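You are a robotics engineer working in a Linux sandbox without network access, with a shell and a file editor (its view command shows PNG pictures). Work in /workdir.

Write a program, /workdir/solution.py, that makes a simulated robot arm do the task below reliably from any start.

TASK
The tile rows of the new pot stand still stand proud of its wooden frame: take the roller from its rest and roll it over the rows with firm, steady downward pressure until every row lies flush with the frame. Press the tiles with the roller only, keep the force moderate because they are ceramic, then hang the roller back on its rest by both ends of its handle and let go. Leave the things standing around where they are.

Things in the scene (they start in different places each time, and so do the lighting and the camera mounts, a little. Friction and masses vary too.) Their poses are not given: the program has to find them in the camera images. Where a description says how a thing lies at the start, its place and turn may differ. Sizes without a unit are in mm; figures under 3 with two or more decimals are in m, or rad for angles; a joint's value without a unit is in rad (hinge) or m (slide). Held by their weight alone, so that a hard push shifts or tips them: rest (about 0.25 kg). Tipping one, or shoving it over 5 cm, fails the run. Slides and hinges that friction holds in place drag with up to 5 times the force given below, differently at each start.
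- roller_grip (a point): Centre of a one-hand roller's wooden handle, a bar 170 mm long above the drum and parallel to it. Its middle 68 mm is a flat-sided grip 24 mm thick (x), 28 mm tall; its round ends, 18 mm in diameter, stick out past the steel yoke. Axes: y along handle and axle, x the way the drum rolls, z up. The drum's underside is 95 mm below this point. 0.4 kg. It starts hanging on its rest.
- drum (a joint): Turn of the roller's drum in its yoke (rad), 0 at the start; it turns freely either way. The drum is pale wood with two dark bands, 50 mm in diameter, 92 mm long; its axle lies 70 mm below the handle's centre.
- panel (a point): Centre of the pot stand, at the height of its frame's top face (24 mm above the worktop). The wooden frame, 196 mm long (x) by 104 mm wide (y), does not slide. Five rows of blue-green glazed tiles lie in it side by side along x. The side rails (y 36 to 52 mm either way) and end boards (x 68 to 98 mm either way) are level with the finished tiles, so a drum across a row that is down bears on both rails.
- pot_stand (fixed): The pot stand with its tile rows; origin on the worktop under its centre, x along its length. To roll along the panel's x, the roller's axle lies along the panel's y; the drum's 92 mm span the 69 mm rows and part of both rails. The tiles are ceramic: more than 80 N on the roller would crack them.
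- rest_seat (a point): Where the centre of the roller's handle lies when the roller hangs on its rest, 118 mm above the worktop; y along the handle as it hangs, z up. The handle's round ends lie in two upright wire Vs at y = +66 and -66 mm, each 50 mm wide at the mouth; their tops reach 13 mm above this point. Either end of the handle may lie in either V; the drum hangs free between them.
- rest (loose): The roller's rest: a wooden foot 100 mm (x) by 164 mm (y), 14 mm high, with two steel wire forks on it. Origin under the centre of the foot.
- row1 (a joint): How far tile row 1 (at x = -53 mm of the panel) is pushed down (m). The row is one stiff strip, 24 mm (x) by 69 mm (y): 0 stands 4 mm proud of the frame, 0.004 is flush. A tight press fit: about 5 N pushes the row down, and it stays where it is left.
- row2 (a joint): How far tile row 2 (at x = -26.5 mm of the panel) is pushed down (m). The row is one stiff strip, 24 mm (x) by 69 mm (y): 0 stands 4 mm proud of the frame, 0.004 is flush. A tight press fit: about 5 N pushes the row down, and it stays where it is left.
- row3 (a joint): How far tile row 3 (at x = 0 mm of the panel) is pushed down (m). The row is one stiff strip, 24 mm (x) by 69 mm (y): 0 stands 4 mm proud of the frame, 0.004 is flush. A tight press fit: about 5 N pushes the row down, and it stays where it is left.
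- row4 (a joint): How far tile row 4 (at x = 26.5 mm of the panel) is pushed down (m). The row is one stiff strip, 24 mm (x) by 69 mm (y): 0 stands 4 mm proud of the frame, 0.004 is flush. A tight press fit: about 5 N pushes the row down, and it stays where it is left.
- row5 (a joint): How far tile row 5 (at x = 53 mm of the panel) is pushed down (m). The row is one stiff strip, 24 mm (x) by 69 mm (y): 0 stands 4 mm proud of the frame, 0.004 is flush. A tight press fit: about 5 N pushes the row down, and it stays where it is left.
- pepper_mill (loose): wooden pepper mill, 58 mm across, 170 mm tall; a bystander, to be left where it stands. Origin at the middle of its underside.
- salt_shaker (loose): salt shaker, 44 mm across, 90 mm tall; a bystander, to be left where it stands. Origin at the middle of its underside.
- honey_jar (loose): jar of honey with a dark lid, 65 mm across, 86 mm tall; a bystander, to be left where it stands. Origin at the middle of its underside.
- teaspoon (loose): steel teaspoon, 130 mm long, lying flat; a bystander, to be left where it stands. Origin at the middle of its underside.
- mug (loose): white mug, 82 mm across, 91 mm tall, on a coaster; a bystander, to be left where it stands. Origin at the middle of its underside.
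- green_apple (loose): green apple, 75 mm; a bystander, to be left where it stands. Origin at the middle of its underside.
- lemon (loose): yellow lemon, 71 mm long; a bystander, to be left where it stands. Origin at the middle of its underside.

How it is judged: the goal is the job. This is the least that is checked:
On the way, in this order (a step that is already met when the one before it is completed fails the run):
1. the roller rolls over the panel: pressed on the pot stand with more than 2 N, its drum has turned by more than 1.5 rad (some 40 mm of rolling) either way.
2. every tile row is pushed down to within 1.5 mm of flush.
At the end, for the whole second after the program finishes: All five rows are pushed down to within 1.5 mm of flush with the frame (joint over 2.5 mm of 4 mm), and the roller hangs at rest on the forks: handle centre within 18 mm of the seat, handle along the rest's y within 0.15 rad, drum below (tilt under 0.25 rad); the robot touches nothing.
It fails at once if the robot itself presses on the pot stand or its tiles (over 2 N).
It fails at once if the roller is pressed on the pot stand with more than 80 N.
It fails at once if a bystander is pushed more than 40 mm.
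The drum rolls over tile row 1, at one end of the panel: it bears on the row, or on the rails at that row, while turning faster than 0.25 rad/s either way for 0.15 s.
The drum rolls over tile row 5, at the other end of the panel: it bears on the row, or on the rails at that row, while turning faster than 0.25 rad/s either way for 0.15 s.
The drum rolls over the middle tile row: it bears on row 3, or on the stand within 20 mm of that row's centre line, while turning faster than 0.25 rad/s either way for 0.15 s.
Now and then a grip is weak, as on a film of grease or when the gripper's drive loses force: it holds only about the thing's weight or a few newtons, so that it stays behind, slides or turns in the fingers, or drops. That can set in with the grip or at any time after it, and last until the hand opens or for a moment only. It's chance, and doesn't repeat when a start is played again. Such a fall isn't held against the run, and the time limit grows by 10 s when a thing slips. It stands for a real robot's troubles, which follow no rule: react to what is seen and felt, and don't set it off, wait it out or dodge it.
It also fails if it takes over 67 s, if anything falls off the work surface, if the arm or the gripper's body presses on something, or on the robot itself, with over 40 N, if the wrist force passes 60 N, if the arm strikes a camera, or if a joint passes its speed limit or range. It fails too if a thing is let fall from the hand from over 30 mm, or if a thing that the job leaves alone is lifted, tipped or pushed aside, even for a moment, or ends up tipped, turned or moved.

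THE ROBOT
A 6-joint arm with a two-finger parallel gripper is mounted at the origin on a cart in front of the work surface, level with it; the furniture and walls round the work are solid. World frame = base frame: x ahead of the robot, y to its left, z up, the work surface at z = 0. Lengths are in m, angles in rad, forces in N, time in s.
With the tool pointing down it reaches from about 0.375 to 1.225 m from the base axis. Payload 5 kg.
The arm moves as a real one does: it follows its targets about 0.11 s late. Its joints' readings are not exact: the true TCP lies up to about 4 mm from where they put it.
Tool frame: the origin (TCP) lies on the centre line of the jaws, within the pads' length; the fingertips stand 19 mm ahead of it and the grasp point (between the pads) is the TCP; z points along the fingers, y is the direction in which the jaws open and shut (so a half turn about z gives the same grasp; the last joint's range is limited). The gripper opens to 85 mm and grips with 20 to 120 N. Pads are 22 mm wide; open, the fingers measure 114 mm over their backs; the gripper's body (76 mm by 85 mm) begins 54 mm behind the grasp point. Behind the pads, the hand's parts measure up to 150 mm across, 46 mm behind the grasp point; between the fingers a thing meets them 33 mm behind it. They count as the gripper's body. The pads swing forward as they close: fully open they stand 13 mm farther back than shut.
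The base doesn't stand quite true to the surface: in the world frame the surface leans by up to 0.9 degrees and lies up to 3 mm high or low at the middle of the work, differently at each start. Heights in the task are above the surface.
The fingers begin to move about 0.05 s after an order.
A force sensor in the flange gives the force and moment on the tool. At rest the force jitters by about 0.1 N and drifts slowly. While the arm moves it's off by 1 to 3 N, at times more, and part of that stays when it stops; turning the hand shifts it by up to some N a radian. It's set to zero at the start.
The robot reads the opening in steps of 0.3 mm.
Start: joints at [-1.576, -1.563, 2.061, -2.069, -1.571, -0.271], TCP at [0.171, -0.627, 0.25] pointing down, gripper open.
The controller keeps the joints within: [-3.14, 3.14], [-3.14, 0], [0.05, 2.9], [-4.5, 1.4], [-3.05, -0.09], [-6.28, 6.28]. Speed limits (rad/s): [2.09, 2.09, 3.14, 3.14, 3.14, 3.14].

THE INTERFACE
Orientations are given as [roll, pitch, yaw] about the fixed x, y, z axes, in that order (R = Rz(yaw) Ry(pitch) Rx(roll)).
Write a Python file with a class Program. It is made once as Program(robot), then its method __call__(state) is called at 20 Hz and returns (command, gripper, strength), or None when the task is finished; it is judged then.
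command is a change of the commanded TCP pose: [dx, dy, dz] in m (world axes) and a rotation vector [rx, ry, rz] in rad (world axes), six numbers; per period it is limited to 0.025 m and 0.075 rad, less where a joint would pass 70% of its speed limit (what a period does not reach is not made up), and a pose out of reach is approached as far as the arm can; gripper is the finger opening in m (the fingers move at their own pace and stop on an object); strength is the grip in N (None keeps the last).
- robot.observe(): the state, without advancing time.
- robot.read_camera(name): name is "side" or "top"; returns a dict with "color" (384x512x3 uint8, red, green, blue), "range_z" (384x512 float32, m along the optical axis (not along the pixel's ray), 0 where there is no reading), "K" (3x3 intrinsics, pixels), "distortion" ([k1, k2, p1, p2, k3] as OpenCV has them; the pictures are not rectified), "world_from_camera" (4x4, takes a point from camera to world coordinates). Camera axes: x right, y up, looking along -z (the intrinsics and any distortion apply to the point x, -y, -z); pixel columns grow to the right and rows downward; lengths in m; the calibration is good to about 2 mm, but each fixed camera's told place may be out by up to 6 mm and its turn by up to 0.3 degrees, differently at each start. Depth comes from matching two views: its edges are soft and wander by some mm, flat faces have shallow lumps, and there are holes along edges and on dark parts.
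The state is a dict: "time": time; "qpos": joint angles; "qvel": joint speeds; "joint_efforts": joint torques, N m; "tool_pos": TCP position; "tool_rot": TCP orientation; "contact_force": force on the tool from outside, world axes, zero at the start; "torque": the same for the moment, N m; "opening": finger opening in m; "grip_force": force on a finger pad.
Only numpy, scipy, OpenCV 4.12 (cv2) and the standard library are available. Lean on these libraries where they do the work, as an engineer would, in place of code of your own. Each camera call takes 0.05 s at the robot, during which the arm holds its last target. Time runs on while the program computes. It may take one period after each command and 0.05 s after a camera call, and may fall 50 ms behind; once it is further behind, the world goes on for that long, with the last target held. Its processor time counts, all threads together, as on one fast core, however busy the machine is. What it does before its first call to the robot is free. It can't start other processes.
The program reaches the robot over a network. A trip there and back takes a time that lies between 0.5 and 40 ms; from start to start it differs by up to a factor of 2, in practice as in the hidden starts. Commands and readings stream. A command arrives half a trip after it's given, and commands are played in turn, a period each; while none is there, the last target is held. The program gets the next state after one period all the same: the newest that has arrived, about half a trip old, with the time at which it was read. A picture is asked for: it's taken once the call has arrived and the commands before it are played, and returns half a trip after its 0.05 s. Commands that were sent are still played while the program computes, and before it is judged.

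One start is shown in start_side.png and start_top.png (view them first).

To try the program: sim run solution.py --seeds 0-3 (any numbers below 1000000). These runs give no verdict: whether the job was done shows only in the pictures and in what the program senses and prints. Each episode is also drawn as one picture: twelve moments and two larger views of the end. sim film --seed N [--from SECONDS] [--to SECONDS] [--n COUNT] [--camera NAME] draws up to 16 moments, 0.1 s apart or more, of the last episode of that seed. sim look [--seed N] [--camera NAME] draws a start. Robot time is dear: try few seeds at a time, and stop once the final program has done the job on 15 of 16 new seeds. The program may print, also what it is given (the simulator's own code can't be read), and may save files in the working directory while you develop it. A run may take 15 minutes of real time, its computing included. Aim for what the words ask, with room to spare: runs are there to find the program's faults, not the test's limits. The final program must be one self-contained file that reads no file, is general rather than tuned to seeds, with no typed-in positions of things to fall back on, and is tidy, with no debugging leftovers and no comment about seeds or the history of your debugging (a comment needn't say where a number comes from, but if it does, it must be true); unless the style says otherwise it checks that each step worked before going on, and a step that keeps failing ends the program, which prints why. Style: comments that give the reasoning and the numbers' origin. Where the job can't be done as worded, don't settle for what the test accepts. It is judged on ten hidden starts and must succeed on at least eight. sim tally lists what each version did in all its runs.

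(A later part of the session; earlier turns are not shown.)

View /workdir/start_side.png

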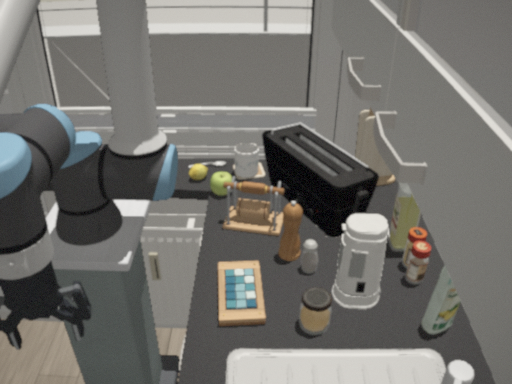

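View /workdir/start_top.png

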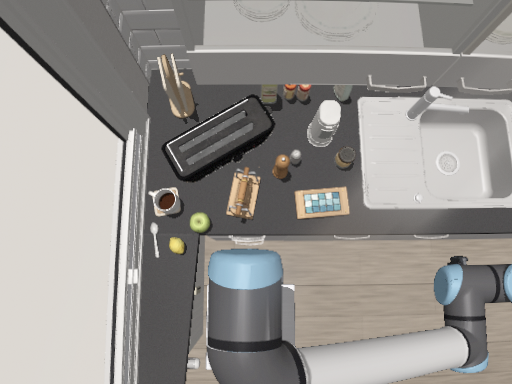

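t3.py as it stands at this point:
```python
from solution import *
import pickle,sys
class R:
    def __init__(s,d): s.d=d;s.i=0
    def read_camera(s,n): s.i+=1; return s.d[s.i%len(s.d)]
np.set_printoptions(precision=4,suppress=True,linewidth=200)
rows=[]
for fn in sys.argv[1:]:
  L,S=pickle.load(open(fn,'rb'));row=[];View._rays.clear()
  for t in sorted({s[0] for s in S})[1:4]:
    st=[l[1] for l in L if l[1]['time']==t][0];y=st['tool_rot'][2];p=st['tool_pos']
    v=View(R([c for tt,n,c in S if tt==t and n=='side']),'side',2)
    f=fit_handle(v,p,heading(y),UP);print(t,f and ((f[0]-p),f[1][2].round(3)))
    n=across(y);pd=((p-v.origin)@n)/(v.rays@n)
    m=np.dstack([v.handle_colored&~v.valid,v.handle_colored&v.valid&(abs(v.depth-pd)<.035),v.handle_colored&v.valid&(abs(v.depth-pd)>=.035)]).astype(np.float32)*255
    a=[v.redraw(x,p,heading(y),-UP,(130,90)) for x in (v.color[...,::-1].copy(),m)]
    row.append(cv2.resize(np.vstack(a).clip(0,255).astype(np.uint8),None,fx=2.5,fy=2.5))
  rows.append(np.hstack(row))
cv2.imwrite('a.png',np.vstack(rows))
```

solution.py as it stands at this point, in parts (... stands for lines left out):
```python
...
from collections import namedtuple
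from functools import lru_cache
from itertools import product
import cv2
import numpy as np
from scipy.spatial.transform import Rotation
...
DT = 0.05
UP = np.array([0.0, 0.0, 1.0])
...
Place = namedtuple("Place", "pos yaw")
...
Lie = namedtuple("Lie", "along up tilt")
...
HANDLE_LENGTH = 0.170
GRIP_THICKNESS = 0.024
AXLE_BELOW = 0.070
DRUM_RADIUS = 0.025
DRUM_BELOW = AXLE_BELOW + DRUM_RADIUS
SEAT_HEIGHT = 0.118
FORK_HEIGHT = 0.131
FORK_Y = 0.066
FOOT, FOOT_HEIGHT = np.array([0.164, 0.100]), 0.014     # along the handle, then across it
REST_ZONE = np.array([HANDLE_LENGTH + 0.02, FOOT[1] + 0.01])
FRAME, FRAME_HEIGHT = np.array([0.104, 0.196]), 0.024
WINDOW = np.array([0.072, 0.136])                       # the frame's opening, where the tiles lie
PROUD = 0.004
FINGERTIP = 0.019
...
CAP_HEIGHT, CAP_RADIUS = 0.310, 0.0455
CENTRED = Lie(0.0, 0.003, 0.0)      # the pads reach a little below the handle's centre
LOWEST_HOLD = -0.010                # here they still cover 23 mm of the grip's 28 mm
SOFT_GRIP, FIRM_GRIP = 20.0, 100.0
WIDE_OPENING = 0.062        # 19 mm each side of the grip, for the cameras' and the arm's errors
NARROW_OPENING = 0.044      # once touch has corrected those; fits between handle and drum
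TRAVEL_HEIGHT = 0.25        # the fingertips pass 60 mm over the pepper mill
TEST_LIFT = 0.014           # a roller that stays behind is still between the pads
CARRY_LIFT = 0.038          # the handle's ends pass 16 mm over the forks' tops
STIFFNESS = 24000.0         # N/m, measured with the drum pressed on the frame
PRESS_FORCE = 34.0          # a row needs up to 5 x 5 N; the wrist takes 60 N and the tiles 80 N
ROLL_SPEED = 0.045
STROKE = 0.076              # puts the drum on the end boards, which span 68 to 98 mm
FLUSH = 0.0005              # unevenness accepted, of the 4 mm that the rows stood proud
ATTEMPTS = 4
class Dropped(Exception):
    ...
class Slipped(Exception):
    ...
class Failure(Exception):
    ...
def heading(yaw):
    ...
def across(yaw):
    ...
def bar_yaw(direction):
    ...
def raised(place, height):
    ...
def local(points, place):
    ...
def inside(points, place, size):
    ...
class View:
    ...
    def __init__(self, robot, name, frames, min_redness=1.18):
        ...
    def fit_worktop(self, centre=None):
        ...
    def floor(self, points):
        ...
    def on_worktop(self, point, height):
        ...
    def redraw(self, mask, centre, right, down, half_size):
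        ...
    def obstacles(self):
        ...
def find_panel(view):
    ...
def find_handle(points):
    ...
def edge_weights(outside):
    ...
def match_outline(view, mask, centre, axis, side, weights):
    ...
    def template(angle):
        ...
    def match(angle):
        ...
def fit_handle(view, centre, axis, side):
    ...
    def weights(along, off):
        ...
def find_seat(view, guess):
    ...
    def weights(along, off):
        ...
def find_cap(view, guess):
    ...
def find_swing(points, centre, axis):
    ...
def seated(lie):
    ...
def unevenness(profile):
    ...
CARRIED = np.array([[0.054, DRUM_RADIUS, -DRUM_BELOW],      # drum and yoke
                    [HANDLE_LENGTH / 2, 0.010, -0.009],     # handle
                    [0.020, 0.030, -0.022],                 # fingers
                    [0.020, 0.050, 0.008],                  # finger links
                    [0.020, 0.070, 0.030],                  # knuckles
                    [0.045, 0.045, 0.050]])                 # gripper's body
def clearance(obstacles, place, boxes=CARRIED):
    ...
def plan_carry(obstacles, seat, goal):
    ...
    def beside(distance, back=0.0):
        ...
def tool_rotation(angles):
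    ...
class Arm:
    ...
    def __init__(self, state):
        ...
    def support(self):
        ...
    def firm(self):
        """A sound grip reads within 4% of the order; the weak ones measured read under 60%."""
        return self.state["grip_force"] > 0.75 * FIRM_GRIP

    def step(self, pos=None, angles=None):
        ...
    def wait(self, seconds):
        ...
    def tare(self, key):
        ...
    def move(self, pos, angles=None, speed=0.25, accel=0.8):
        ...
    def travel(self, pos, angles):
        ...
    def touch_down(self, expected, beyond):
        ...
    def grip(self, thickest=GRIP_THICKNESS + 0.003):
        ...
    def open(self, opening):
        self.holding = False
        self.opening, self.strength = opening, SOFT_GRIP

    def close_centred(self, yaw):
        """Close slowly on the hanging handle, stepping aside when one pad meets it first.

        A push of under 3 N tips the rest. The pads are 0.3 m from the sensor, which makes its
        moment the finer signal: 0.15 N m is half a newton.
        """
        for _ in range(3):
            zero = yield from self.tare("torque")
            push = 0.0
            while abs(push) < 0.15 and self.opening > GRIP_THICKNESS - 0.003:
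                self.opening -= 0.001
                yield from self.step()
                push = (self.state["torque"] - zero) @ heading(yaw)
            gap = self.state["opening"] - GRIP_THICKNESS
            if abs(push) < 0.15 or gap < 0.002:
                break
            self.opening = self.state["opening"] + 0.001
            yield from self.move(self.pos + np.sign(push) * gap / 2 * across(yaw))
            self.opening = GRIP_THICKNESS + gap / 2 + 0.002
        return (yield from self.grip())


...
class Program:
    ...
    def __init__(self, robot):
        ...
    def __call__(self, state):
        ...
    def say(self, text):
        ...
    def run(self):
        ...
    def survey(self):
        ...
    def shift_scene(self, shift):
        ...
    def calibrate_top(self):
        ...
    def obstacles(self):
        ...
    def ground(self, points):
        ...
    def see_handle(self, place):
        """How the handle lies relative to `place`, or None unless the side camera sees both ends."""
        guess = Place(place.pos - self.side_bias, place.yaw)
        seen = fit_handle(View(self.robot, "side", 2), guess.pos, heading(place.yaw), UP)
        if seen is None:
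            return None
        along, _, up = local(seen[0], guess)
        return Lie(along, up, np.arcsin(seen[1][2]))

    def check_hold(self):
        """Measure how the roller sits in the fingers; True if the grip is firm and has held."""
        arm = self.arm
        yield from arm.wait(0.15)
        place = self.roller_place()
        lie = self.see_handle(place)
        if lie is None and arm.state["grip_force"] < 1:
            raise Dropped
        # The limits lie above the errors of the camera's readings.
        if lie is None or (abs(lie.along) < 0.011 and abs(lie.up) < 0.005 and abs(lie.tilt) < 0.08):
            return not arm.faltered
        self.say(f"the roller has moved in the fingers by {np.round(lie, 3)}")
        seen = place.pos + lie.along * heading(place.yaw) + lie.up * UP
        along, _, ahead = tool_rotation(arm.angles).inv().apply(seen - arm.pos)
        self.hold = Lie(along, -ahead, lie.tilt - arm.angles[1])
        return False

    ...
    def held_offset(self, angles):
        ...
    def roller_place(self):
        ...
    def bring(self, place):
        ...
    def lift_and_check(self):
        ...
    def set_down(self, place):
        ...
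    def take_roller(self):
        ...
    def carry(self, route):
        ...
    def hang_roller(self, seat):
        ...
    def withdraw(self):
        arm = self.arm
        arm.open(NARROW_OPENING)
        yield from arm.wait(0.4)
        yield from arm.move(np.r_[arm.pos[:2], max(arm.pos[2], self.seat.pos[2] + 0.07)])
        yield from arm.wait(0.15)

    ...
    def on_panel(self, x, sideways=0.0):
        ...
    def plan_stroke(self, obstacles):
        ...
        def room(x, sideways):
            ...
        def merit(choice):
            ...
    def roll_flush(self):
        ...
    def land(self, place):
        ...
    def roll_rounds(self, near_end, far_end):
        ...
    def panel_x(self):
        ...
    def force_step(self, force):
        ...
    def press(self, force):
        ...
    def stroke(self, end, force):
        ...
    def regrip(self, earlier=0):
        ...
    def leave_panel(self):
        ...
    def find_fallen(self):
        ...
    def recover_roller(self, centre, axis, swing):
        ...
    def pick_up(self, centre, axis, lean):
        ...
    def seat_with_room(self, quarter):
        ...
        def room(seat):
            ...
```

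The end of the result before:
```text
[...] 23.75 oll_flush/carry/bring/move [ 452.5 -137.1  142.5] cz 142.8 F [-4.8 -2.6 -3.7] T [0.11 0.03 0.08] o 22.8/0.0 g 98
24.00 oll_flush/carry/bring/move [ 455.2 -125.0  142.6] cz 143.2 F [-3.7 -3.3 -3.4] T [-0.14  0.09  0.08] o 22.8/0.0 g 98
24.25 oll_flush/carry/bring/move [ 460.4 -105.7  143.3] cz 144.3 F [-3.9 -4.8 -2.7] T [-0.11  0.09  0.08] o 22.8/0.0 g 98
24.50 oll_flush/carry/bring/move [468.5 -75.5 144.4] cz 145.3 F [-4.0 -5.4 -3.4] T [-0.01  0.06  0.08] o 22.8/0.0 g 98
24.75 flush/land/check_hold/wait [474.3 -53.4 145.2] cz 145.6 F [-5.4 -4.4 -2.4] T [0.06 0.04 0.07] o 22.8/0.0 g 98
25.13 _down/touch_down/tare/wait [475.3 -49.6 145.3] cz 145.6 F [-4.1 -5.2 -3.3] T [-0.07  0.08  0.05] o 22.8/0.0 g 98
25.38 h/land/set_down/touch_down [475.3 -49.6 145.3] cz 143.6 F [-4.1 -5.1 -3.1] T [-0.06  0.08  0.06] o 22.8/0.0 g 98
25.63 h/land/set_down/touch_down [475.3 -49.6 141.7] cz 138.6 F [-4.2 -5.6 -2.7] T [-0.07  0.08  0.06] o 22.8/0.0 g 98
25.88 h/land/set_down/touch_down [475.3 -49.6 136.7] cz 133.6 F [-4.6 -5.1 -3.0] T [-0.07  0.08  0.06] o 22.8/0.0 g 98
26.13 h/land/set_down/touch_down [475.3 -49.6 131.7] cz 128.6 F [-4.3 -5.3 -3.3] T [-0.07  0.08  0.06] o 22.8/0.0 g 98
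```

```bash
cd /workdir; python3 - <<'E'
s=open('solution.py').read()
def rep(a,b):
    global s
    assert s.count(a)==1,a
    s=s.replace(a,b)
rep('''        yield from arm.wait(0.15)
        place = self.roller_place()''','''        yield from arm.wait(0.25)
        place = self.roller_place()''')
rep("abs(lie.up) < 0.005 and abs(lie.tilt) < 0.08):","abs(lie.up) < 0.0065 and abs(lie.tilt) < 0.08):")
rep('''"""A sound grip reads within 4% of the order; the weak ones measured read under 60%."""''','''"""A sound drive reads about 100% of the order and a failing one under 60%. Grease doesn't show."""''')
rep('''A push of under 3 N tips the rest. The pads are 0.3 m from the sensor, which makes its
        moment the finer signal: 0.15 N m is half a newton.''','''A push of under 3 N tips the rest. The sensor's moment is the finer signal: half a newton
        on a pad reads about 0.15 N m, far above its noise.''')
open('solution.py','w').write(s)
E
awk 'length>110' solution.py; grep -n "print(" solution.py; sim run solution.py --seeds 200-207 | grep -v drawn
```

```text
535:        print(f"{self.arm.state['time']:5.1f} s: {text}")
seed 200: ran (30.69 s, 0.43 s of it while the program computed)
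  peaks (forces smoothed over 0.04 s; joint_speed as a share of its limit): {'wrist_N': 34.59, 'joint_speed': 0.31}
  printed:
      0.0 s: roller at [ 0.459 -0.114  0.121], panel at [ 0.473 -0.312  0.028]
     22.1 s: rolled with 34 N; the drum's path is level within 0.10 mm
     29.2 s: done: the rows are flush and the roller hangs on its rest
seed 201: ran (30.88 s, 0.47 s of it while the program computed)
  peaks (forces smoothed over 0.04 s; joint_speed as a share of its limit): {'wrist_N': 34.32, 'joint_speed': 0.32}
  printed:
      0.0 s: roller at [ 0.495 -0.076  0.115], panel at [ 0.454 -0.303  0.018]
     22.4 s: rolled with 34 N; the drum's path is level within 0.09 mm
     29.4 s: done: the rows are flush and the roller hangs on its rest
seed 202: ran (31.07 s, 0.53 s of it while the program computed)
  peaks (forces smoothed over 0.04 s; joint_speed as a share of its limit): {'wrist_N': 34.91, 'joint_speed': 0.32}
  printed:
      0.0 s: roller at [ 0.457 -0.089  0.121], panel at [ 0.473 -0.285  0.027]
     22.5 s: rolled with 34 N; the drum's path is level within 0.10 mm
     29.6 s: done: the rows are flush and the roller hangs on its rest
seed 203: ran (33.03 s, 0.3 s of it while the program computed)
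  peaks (forces smoothed over 0.04 s; joint_speed as a share of its limit): {'wrist_N': 36.24, 'joint_speed': 0.33}
  printed:
      0.0 s: roller at [ 0.449 -0.055  0.122], panel at [ 0.461 -0.299  0.029]
      8.3 s: the grip is not good; gripping again
     24.4 s: rolled with 34 N; the drum's path is level within 0.10 mm
     31.5 s: done: the rows are flush and the roller hangs on its rest
seed 204: ran (31.83 s, 0.33 s of it while the program computed)
  peaks (forces smoothed over 0.04 s; joint_speed as a share of its limit): {'wrist_N': 32.33, 'joint_speed': 0.31}
  printed:
      0.0 s: roller at [ 0.442 -0.146  0.122], panel at [ 0.453 -0.346  0.027]
     11.1 s: the roller has moved in the fingers by [-0.013 -0.003 -0.   ]
     22.5 s: rolled with 34 N; the drum's path is level within 0.11 mm
     30.4 s: done: the rows are flush and the roller hangs on its rest
seed 205: ran (33.37 s, 0.45 s of it while the program computed)
  peaks (forces smoothed over 0.04 s; joint_speed as a share of its limit): {'wrist_N': 35.08, 'joint_speed': 0.31}
  printed:
      0.0 s: roller at [ 0.546 -0.128  0.12 ], panel at [ 0.426 -0.284  0.025]
     23.6 s: rolled with 34 N; the drum's path is level within 0.10 mm
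     31.9 s: done: the rows are flush and the roller hangs on its rest
seed 206: ran (31.33 s, 0.43 s of it while the program computed)
  peaks (forces smoothed over 0.04 s; joint_speed as a share of its limit): {'wrist_N': 34.67, 'joint_speed': 0.33}
  printed:
      0.0 s: roller at [ 0.484 -0.058  0.114], panel at [ 0.43  -0.262  0.02 ]
     22.6 s: rolled with 34 N; the drum's path is level within 0.12 mm
     29.9 s: done: the rows are flush and the roller hangs on its rest
seed 207: ran (32.12 s, 0.57 s of it while the program computed)
  peaks (forces smoothed over 0.04 s; joint_speed as a share of its limit): {'wrist_N': 36.7, 'joint_speed': 0.38}
  printed:
      0.0 s: roller at [ 0.493 -0.075  0.123], panel at [ 0.429 -0.279  0.03 ]
     23.1 s: rolled with 34 N; the drum's path is level within 0.10 mm
     30.6 s: done: the rows are flush and the roller hangs on its rest
8 run
```

```bash
cd /workdir; (cat solution.py wrap.py; echo "FRAC=None; BACK=True"; cat inject.py) > dev.py; sim run dev.py --seeds 204 | tee A.txt; f=$(grep -o 'data/r.*pkl' A.txt); sed -i 's/sorted({s\[0\] for s in S})\[1:4\]/sorted({s[0] for s in S if s[1]=="side"})[1:5]/; s/fx=2.5,fy=2.5/fx=1.9,fy=1.9/' t3.py; sed -i 's/a=\[v.redraw(x,p,heading(y),-UP,(130,90))/a=[v.redraw(x,p,heading(y),-UP,(130,90))/' t3.py; OMP_NUM_THREADS=1 python3 t3.py $f
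```

View /workdir/a.png

```text
seed 204: ran (32.34 s, 0.58 s of it while the program computed)
  peaks (forces smoothed over 0.04 s; joint_speed as a share of its limit): {'wrist_N': 32.26, 'joint_speed': 0.31}
  printed:
      0.0 s: roller at [ 0.442 -0.146  0.122], panel at [ 0.453 -0.346  0.027]
         lie 8.5 [-0.002 -0.002 -0.   ]
         lie 11.1 [-0.014 -0.004  0.015]
     11.1 s: the roller has moved in the fingers by [-0.014 -0.004  0.015]
     22.7 s: rolled with 34 N; the drum's path is level within 0.05 mm
         lie 23.3 [ 0.001  0.001 -0.015]
         lie 25.9 [ 0.012  0.002 -0.03 ]
     25.9 s: the roller has moved in the fingers by [ 0.012  0.002 -0.03 ]
         lie 29.3 [ 0.001  0.    -0.   ]
         lie 30.7 [ 0.  0. -0.]
     30.7 s: done: the rows are flush and the roller hangs on its rest
    data/r20992382.pkl
seed 204 drawn, picture: /workdir/pics/film_64_204.png
1 run
8.5333 (array([-0.003 ,  0.0005,  0.    ]), np.float64(-0.0))
11.1333 (array([-0.0115,  0.0111, -0.003 ]), np.float64(0.015))
23.2667 (array([-0.0108,  0.0104, -0.002 ]), np.float64(-0.015))
25.8583 (array([-0.003 ,  0.0005,  0.001 ]), np.float64(-0.03))
```

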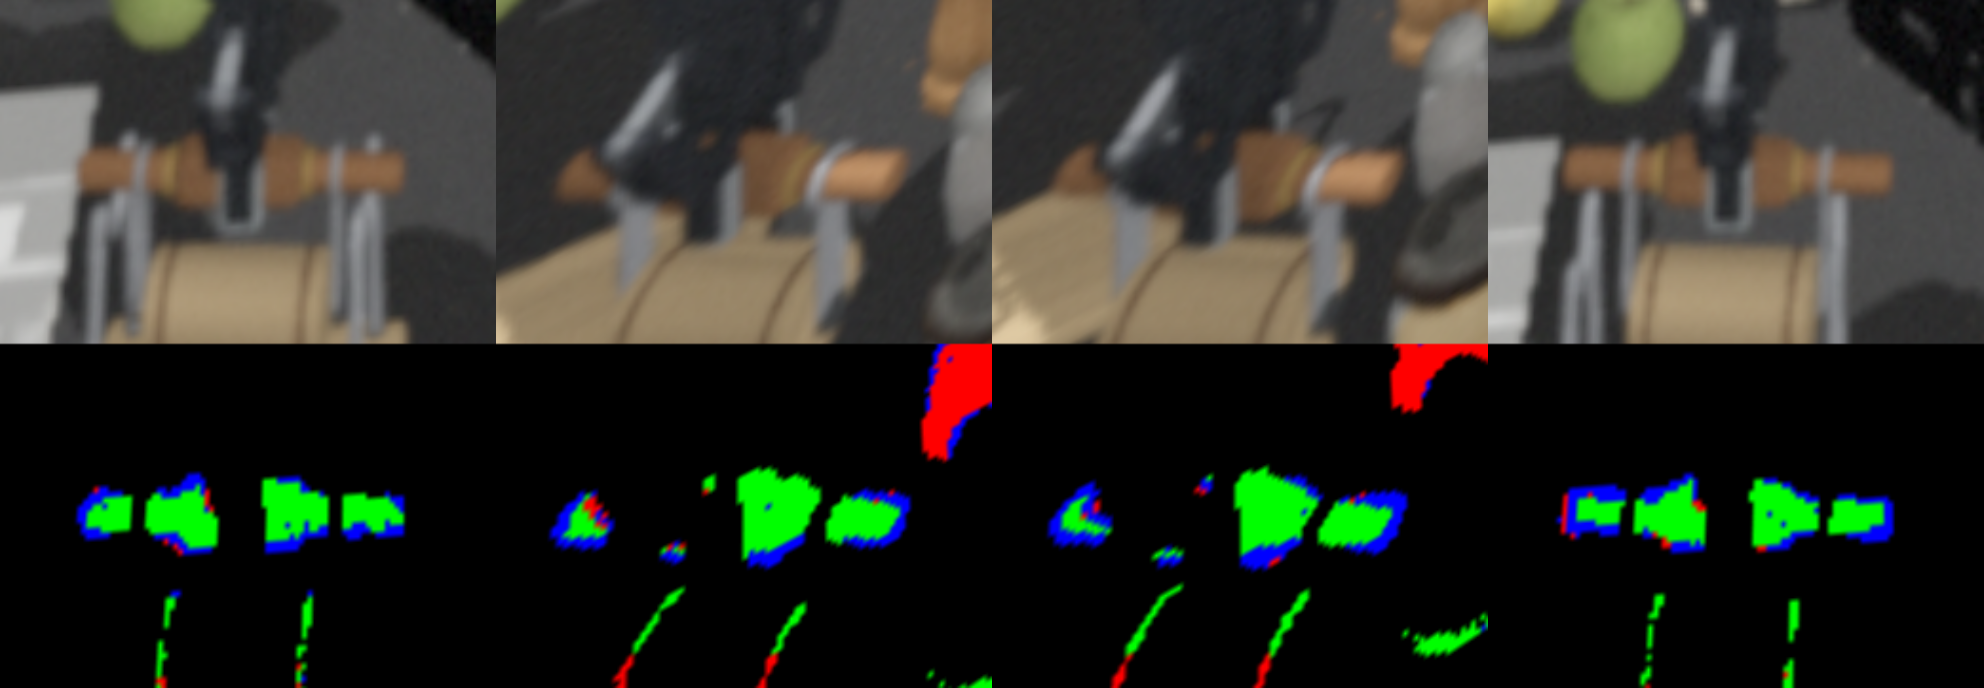

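```bash
cd /workdir; python3 - <<'E'
s=open('solution.py').read()
a='''        seen = fit_handle(View(self.robot, "side", 2), guess.pos, heading(place.yaw), UP)
        if seen is None:
            return None
        along, _, up = local(seen[0], guess)
        return Lie(along, up, np.arcsin(seen[1][2]))
'''
assert a in s
s=s.replace(a,'''        view = View(self.robot, "side", 2)
        seen = fit_handle(view, guess.pos, heading(place.yaw), UP)
        if seen is None:
            return None
        along, _, up = local(seen[0], guess)
        # Seen at a slant the hand covers part of the far end: height and tilt still read true,
        # but the shift along the handle does not.
        camera = np.abs(local(view.origin, guess))
        return Lie(along if camera[0] < 0.4 * camera[1] else 0.0, up, np.arcsin(seen[1][2]))
''')
open('solution.py','w').write(s)
E
sim run solution.py --seeds 300-307 | grep -v -e drawn -e printed
```

```text
seed 300: ran (30.24 s, 0.47 s of it while the program computed)
  peaks (forces smoothed over 0.04 s; joint_speed as a share of its limit): {'wrist_N': 34.98, 'joint_speed': 0.3}
      0.0 s: roller at [ 0.473 -0.156  0.12 ], panel at [0.472 0.037 0.026]
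     21.7 s: rolled with 34 N; the drum's path is level within 0.08 mm
     28.8 s: done: the rows are flush and the roller hangs on its rest
seed 301: ran (31.34 s, 0.4 s of it while the program computed)
  peaks (forces smoothed over 0.04 s; joint_speed as a share of its limit): {'wrist_N': 35.33, 'joint_speed': 0.28}
      0.0 s: roller at [ 0.48  -0.253  0.117], panel at [0.46  0.048 0.022]
     22.1 s: rolled with 34 N; the drum's path is level within 0.07 mm
     29.9 s: done: the rows are flush and the roller hangs on its rest
seed 302: ran (29.97 s, 0.3 s of it while the program computed)
  peaks (forces smoothed over 0.04 s; joint_speed as a share of its limit): {'wrist_N': 33.68, 'joint_speed': 0.3}
      0.0 s: roller at [ 0.493 -0.167  0.113], panel at [0.487 0.024 0.018]
     21.5 s: rolled with 34 N; the drum's path is level within 0.06 mm
     28.4 s: done: the rows are flush and the roller hangs on its rest
seed 303: ran (30.82 s, 0.57 s of it while the program computed)
  peaks (forces smoothed over 0.04 s; joint_speed as a share of its limit): {'wrist_N': 34.96, 'joint_speed': 0.3}
      0.0 s: roller at [ 0.545 -0.176  0.117], panel at [0.471 0.02  0.023]
     22.1 s: rolled with 34 N; the drum's path is level within 0.07 mm
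     29.3 s: done: the rows are flush and the roller hangs on its rest
seed 304: ran (30.89 s, 0.23 s of it while the program computed)
  peaks (forces smoothed over 0.04 s; joint_speed as a share of its limit): {'wrist_N': 35.38, 'joint_speed': 0.35}
      0.0 s: roller at [ 0.48  -0.097  0.118], panel at [ 0.466 -0.299  0.023]
     22.2 s: rolled with 34 N; the drum's path is level within 0.11 mm
     29.4 s: done: the rows are flush and the roller hangs on its rest
seed 305: ran (33.54 s, 0.53 s of it while the program computed)
  peaks (forces smoothed over 0.04 s; joint_speed as a share of its limit): {'wrist_N': 36.74, 'joint_speed': 0.29}
      0.0 s: roller at [ 0.551 -0.187  0.111], panel at [0.448 0.015 0.02 ]
     23.7 s: rolled with 34 N; the drum's path is level within 0.08 mm
     32.1 s: done: the rows are flush and the roller hangs on its rest
seed 306: ran (32.31 s, 0.55 s of it while the program computed)
  peaks (forces smoothed over 0.04 s; joint_speed as a share of its limit): {'wrist_N': 34.98, 'joint_speed': 0.28}
      0.0 s: roller at [ 0.493 -0.296  0.115], panel at [ 0.479 -0.077  0.024]
     22.6 s: rolled with 34 N; the drum's path is level within 0.07 mm
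     30.9 s: done: the rows are flush and the roller hangs on its rest
seed 307: ran (31.91 s, 0.63 s of it while the program computed)
  peaks (forces smoothed over 0.04 s; joint_speed as a share of its limit): {'wrist_N': 35.95, 'joint_speed': 0.36}
      0.0 s: roller at [0.476 0.003 0.115], panel at [ 0.421 -0.279  0.018]
     22.9 s: rolled with 34 N; the drum's path is level within 0.11 mm
     30.4 s: done: the rows are flush and the roller hangs on its rest
8 run
```

```bash
cd /workdir; sim run solution.py --seeds 308-315 | grep -v -e printed; sim tally | tail -15
```

```text
seed 308: ran (30.62 s, 0.41 s of it while the program computed)
  peaks (forces smoothed over 0.04 s; joint_speed as a share of its limit): {'wrist_N': 35.26, 'joint_speed': 0.27}
      0.0 s: roller at [ 0.499 -0.352  0.117], panel at [ 0.448 -0.006  0.022]
     21.7 s: rolled with 34 N; the drum's path is level within 0.09 mm
     29.2 s: done: the rows are flush and the roller hangs on its rest
seed 309: ran (32.07 s, 0.51 s of it while the program computed)
  peaks (forces smoothed over 0.04 s; joint_speed as a share of its limit): {'wrist_N': 36.97, 'joint_speed': 0.32}
      0.0 s: roller at [ 0.533 -0.077  0.118], panel at [ 0.421 -0.253  0.022]
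     23.1 s: rolled with 34 N; the drum's path is level within 0.10 mm
     30.5 s: done: the rows are flush and the roller hangs on its rest
seed 310: ran (30.7 s, 0.39 s of it while the program computed)
  peaks (forces smoothed over 0.04 s; joint_speed as a share of its limit): {'wrist_N': 35.81, 'joint_speed': 0.33}
      0.0 s: roller at [ 0.468 -0.05   0.121], panel at [ 0.472 -0.285  0.03 ]
     22.1 s: rolled with 34 N; the drum's path is level within 0.12 mm
     29.3 s: done: the rows are flush and the roller hangs on its rest
seed 311: ran (30.61 s, 0.49 s of it while the program computed)
  peaks (forces smoothed over 0.04 s; joint_speed as a share of its limit): {'wrist_N': 35.44, 'joint_speed': 0.32}
      0.0 s: roller at [ 0.44  -0.076  0.122], panel at [ 0.408 -0.306  0.03 ]
     21.8 s: rolled with 34 N; the drum's path is level within 0.12 mm
     29.1 s: done: the rows are flush and the roller hangs on its rest
seed 312: ran (30.06 s, 0.37 s of it while the program computed)
  peaks (forces smoothed over 0.04 s; joint_speed as a share of its limit): {'wrist_N': 33.84, 'joint_speed': 0.33}
      0.0 s: roller at [ 0.494 -0.082  0.114], panel at [ 0.499 -0.306  0.023]
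     21.8 s: rolled with 34 N; the drum's path is level within 0.11 mm
     28.6 s: done: the rows are flush and the roller hangs on its rest
seed 313: ran (31.42 s, 0.41 s of it while the program computed)
  peaks (forces smoothed over 0.04 s; joint_speed as a share of its limit): {'wrist_N': 35.91, 'joint_speed': 0.35}
      0.0 s: roller at [ 0.444 -0.009  0.114], panel at [ 0.407 -0.221  0.02 ]
     22.6 s: rolled with 34 N; the drum's path is level within 0.11 mm
     29.9 s: done: the rows are flush and the roller hangs on its rest
seed 314: ran (36.33 s, 0.29 s of it while the program computed)
  peaks (forces smoothed over 0.04 s; joint_speed as a share of its limit): {'wrist_N': 33.43, 'joint_speed': 0.29}
      0.0 s: roller at [ 0.475 -0.189  0.112], panel at [0.434 0.012 0.018]
     20.1 s: the roller slides in the fingers
     20.1 s: gripping again on the panel
     27.6 s: rolled with 34 N; the drum's path is level within 0.08 mm
     34.9 s: done: the rows are flush and the roller hangs on its rest
seed 315: ran (31.36 s, 0.34 s of it while the program computed)
  peaks (forces smoothed over 0.04 s; joint_speed as a share of its limit): {'wrist_N': 35.43, 'joint_speed': 0.32}
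      0.0 s: roller at [ 0.526 -0.089  0.119], panel at [ 0.501 -0.301  0.025]
     22.6 s: rolled with 34 N; the drum's path is level within 0.13 mm
     29.8 s: done: the rows are flush and the roller hangs on its rest
seed 308 drawn, picture: /workdir/pics/film_80_308.png
seed 309 drawn, picture: /workdir/pics/film_80_309.png
seed 310 drawn, picture: /workdir/pics/film_80_310.png
seed 311 drawn, picture: /workdir/pics/film_80_311.png
seed 312 drawn, picture: /workdir/pics/film_80_312.png
seed 313 drawn, picture: /workdir/pics/film_80_313.png
seed 314 drawn, picture: /workdir/pics/film_80_314.png
seed 315 drawn, picture: /workdir/pics/film_80_315.png
8 run
versions 1-9: 34 runs
version 10, devA.py: 1 runs, on seeds 15; peak wrist force 35 N, highest fall 0 mm, largest shift of a thing to be left alone 0 mm
version 11, solution.py: 8 runs, on seeds 100-107; peak wrist force 36 N, highest fall 9 mm, largest shift of a thing to be left alone 30 mm
version 12, dev.py: 1 runs, on seeds 100; peak wrist force 32 N, highest fall 4 mm, largest shift of a thing to be left alone 5 mm
version 13, dev.py: 6 runs, on seeds 3,21,100,102-103,105; peak wrist force 4 N, highest fall 0 mm, largest shift of a thing to be left alone 1 mm
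version 14, devA.py: 1 runs, on seeds 100; peak wrist force 34 N, highest fall 56 mm, largest shift of a thing to be left alone 52 mm
version 15, devB.py: 1 runs, on seeds 106; peak wrist force 35 N, highest fall 9 mm, largest shift of a thing to be left alone 0 mm
version 16, devA.py: 1 runs, on seeds 18; peak wrist force 35 N, highest fall 0 mm, largest shift of a thing to be left alone 0 mm
version 17, devB.py: 1 runs, on seeds 106; peak wrist force 34 N, highest fall 9 mm, largest shift of a thing to be left alone 0 mm
version 18, devC.py: 1 runs, on seeds 106; peak wrist force 36 N, highest fall 1 mm, largest shift of a thing to be left alone 0 mm
version 19, solution.py: 8 runs, on seeds 200-207; peak wrist force 37 N, highest fall 0 mm, largest shift of a thing to be left alone 1 mm
version 20, dev.py: 1 runs, on seeds 204; peak wrist force 32 N, highest fall 0 mm, largest shift of a thing to be left alone 0 mm
version 21, solution.py as it stands: 16 runs, on seeds 300-315; peak wrist force 37 N, highest fall 0 mm, largest shift of a thing to be left alone 2 mm
```

```bash
cd /workdir; python3 - <<'E'
import cv2,glob,numpy as np
L=[]
for s in range(300,316):
    im=cv2.imread(sorted(glob.glob(f'pics/film_*_{s}.png'))[-1])[675:,600:][170:400,210:450]
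    im=cv2.resize(im,(480,460),interpolation=2);cv2.putText(im,str(s),(5,25),0,.8,(0,255,255),2);L.append(im)
cv2.imwrite('a.png',np.vstack([np.hstack(L[i:i+4]) for i in range(0,16,4)]))
E
mkdir -p dev_files; mv dev*.py t*.py v*.py p1.py p2.py old.py wrap.py inject*.py grab.py show.py shots.py fall.py ?.txt dev_files/; ls; python3 -m pyflakes solution.py 2>&1 | head -3; grep -n -i -E "seed|debug|open\(['\"]" solution.py
```

View /workdir/a.png

View /workdir/pics/film_80_314.png

```text
a.png
b.png
data
dev_files
pics
solution.py
start_side.png
start_top.png
```

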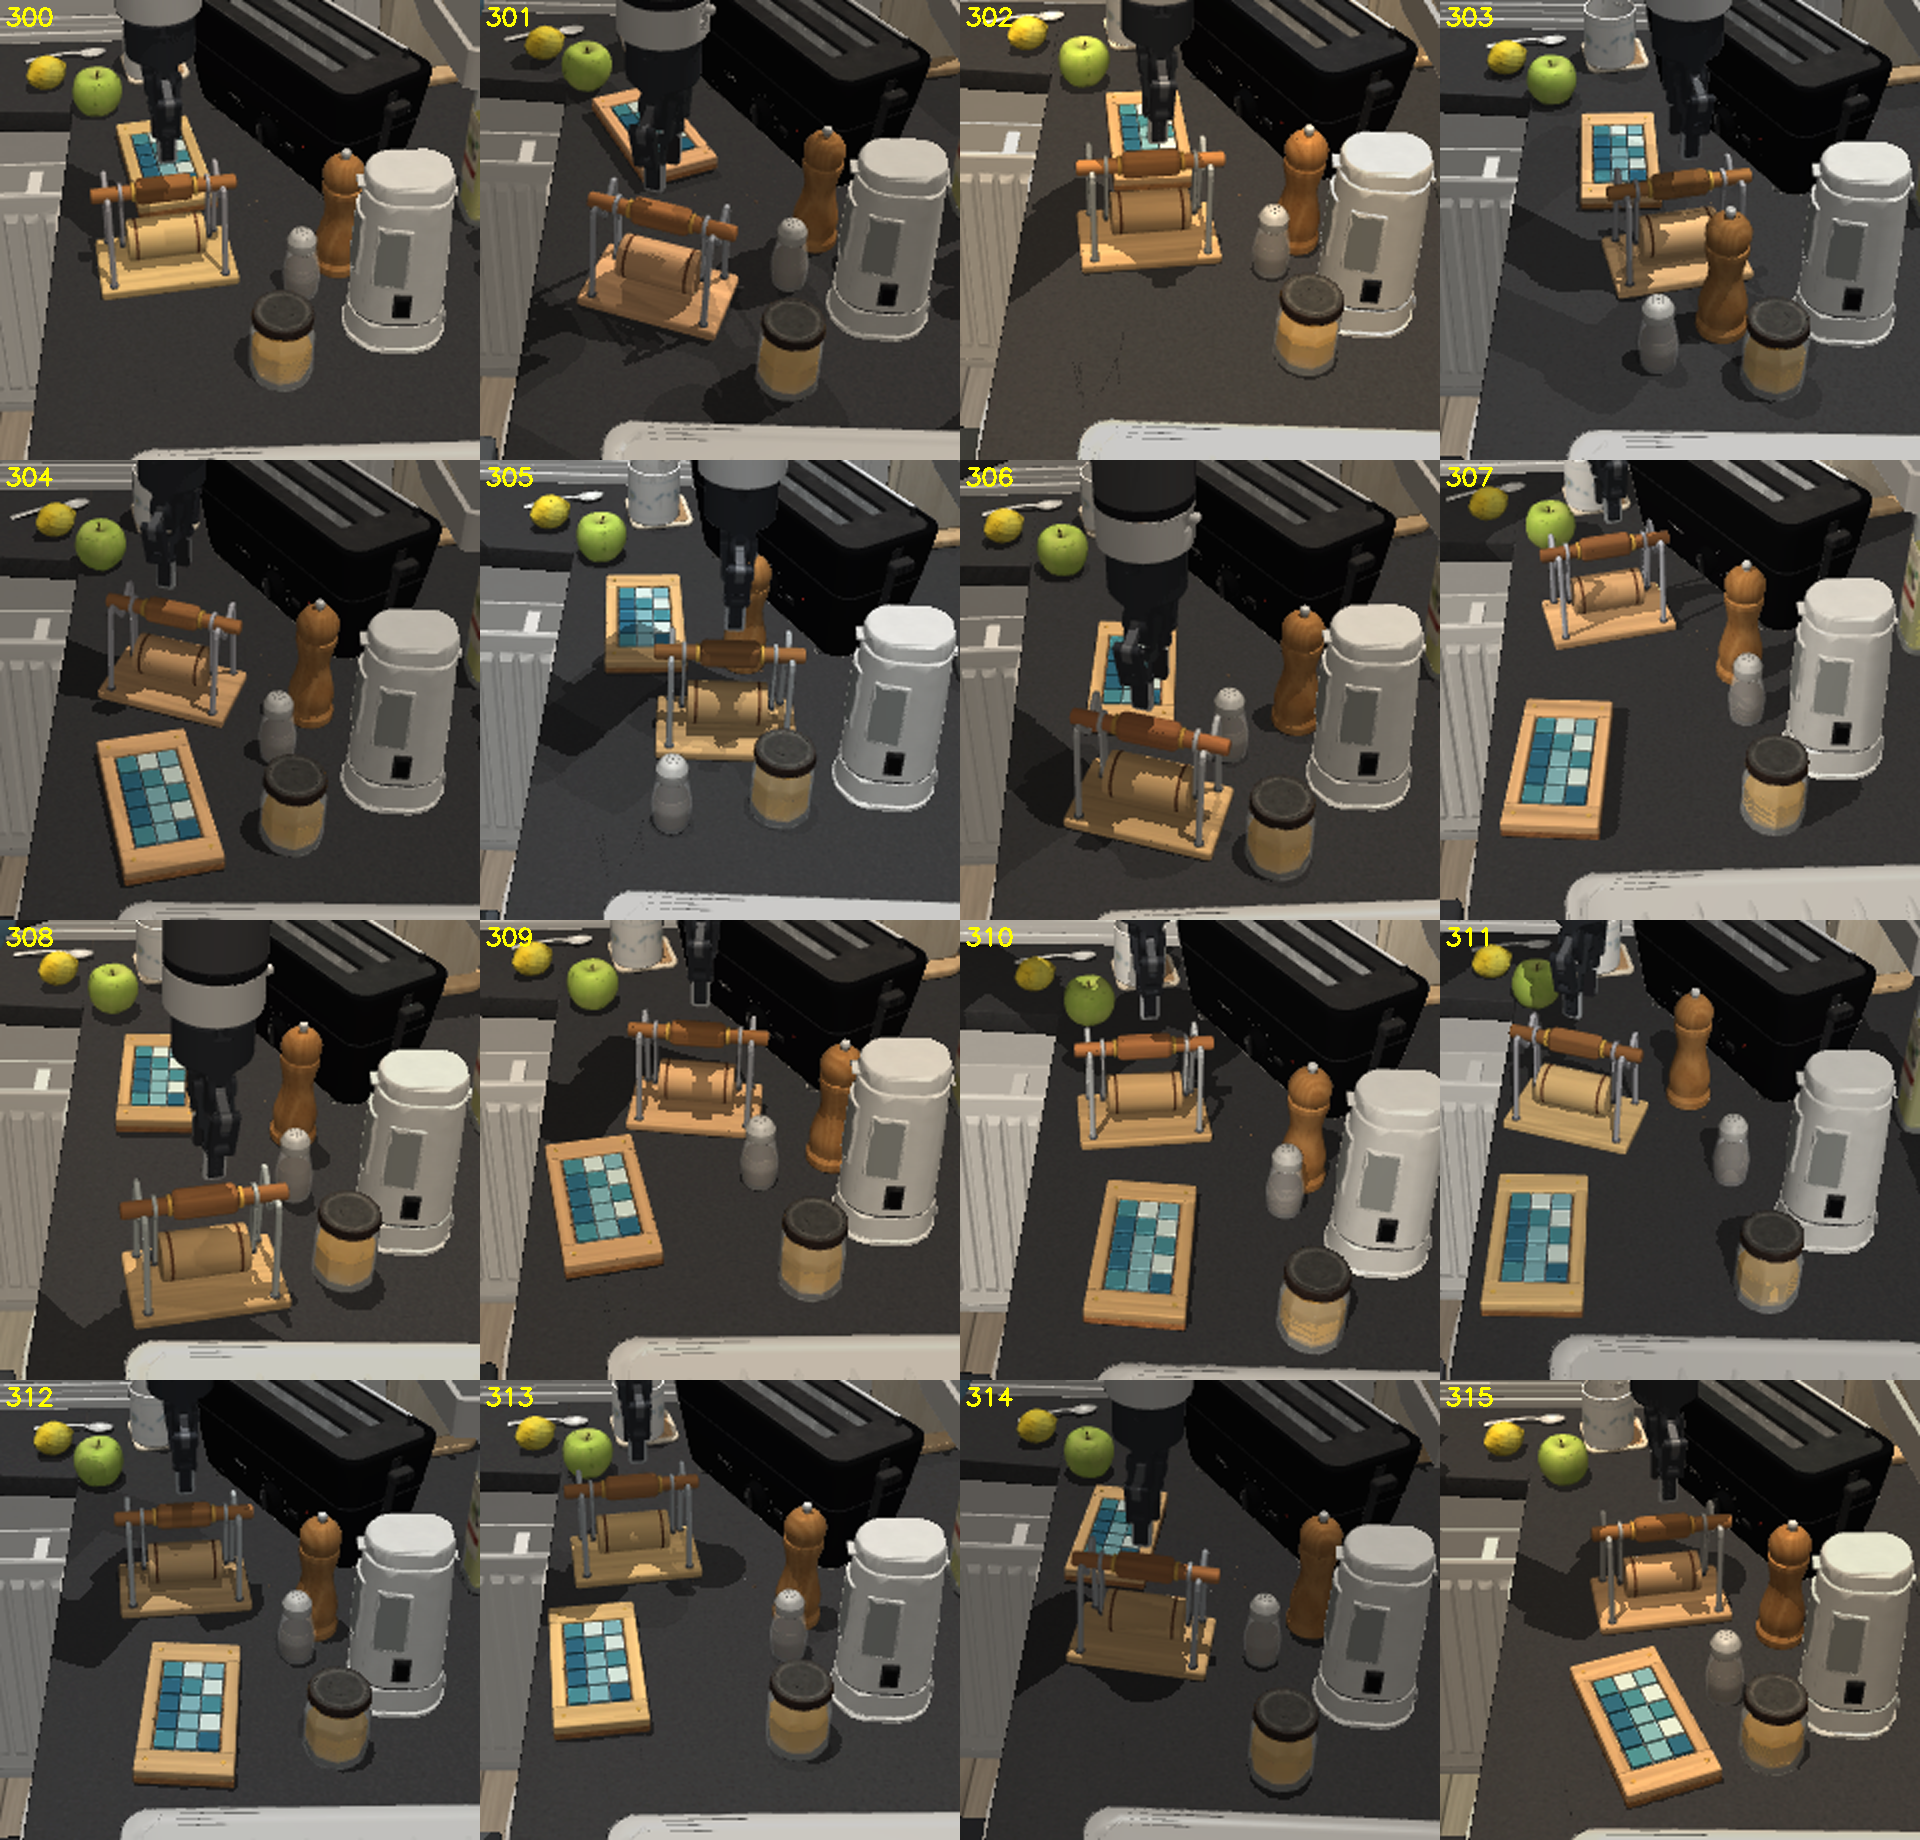

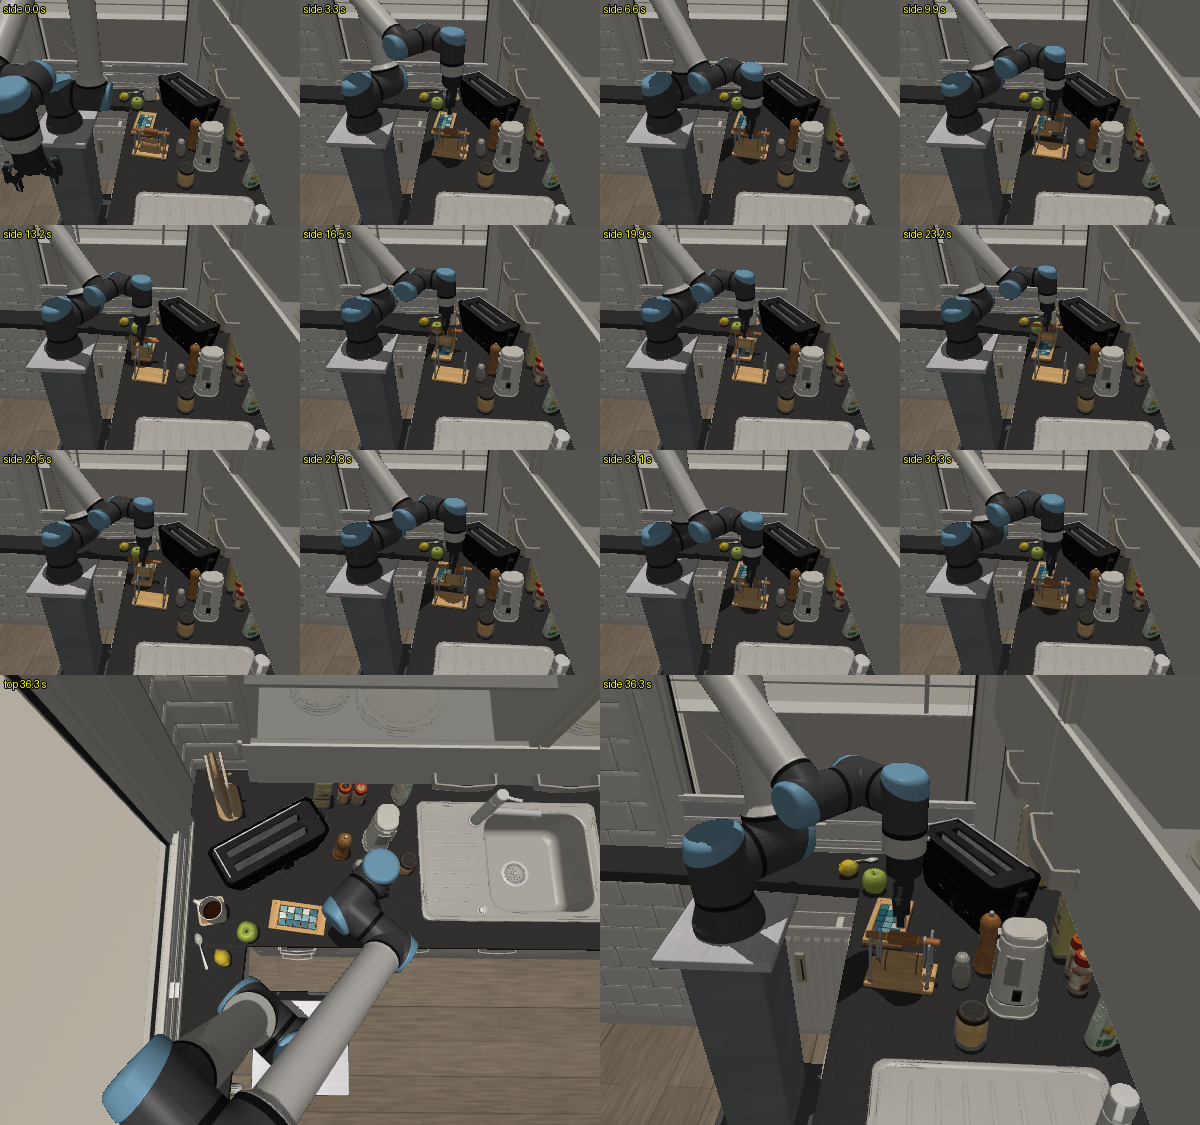

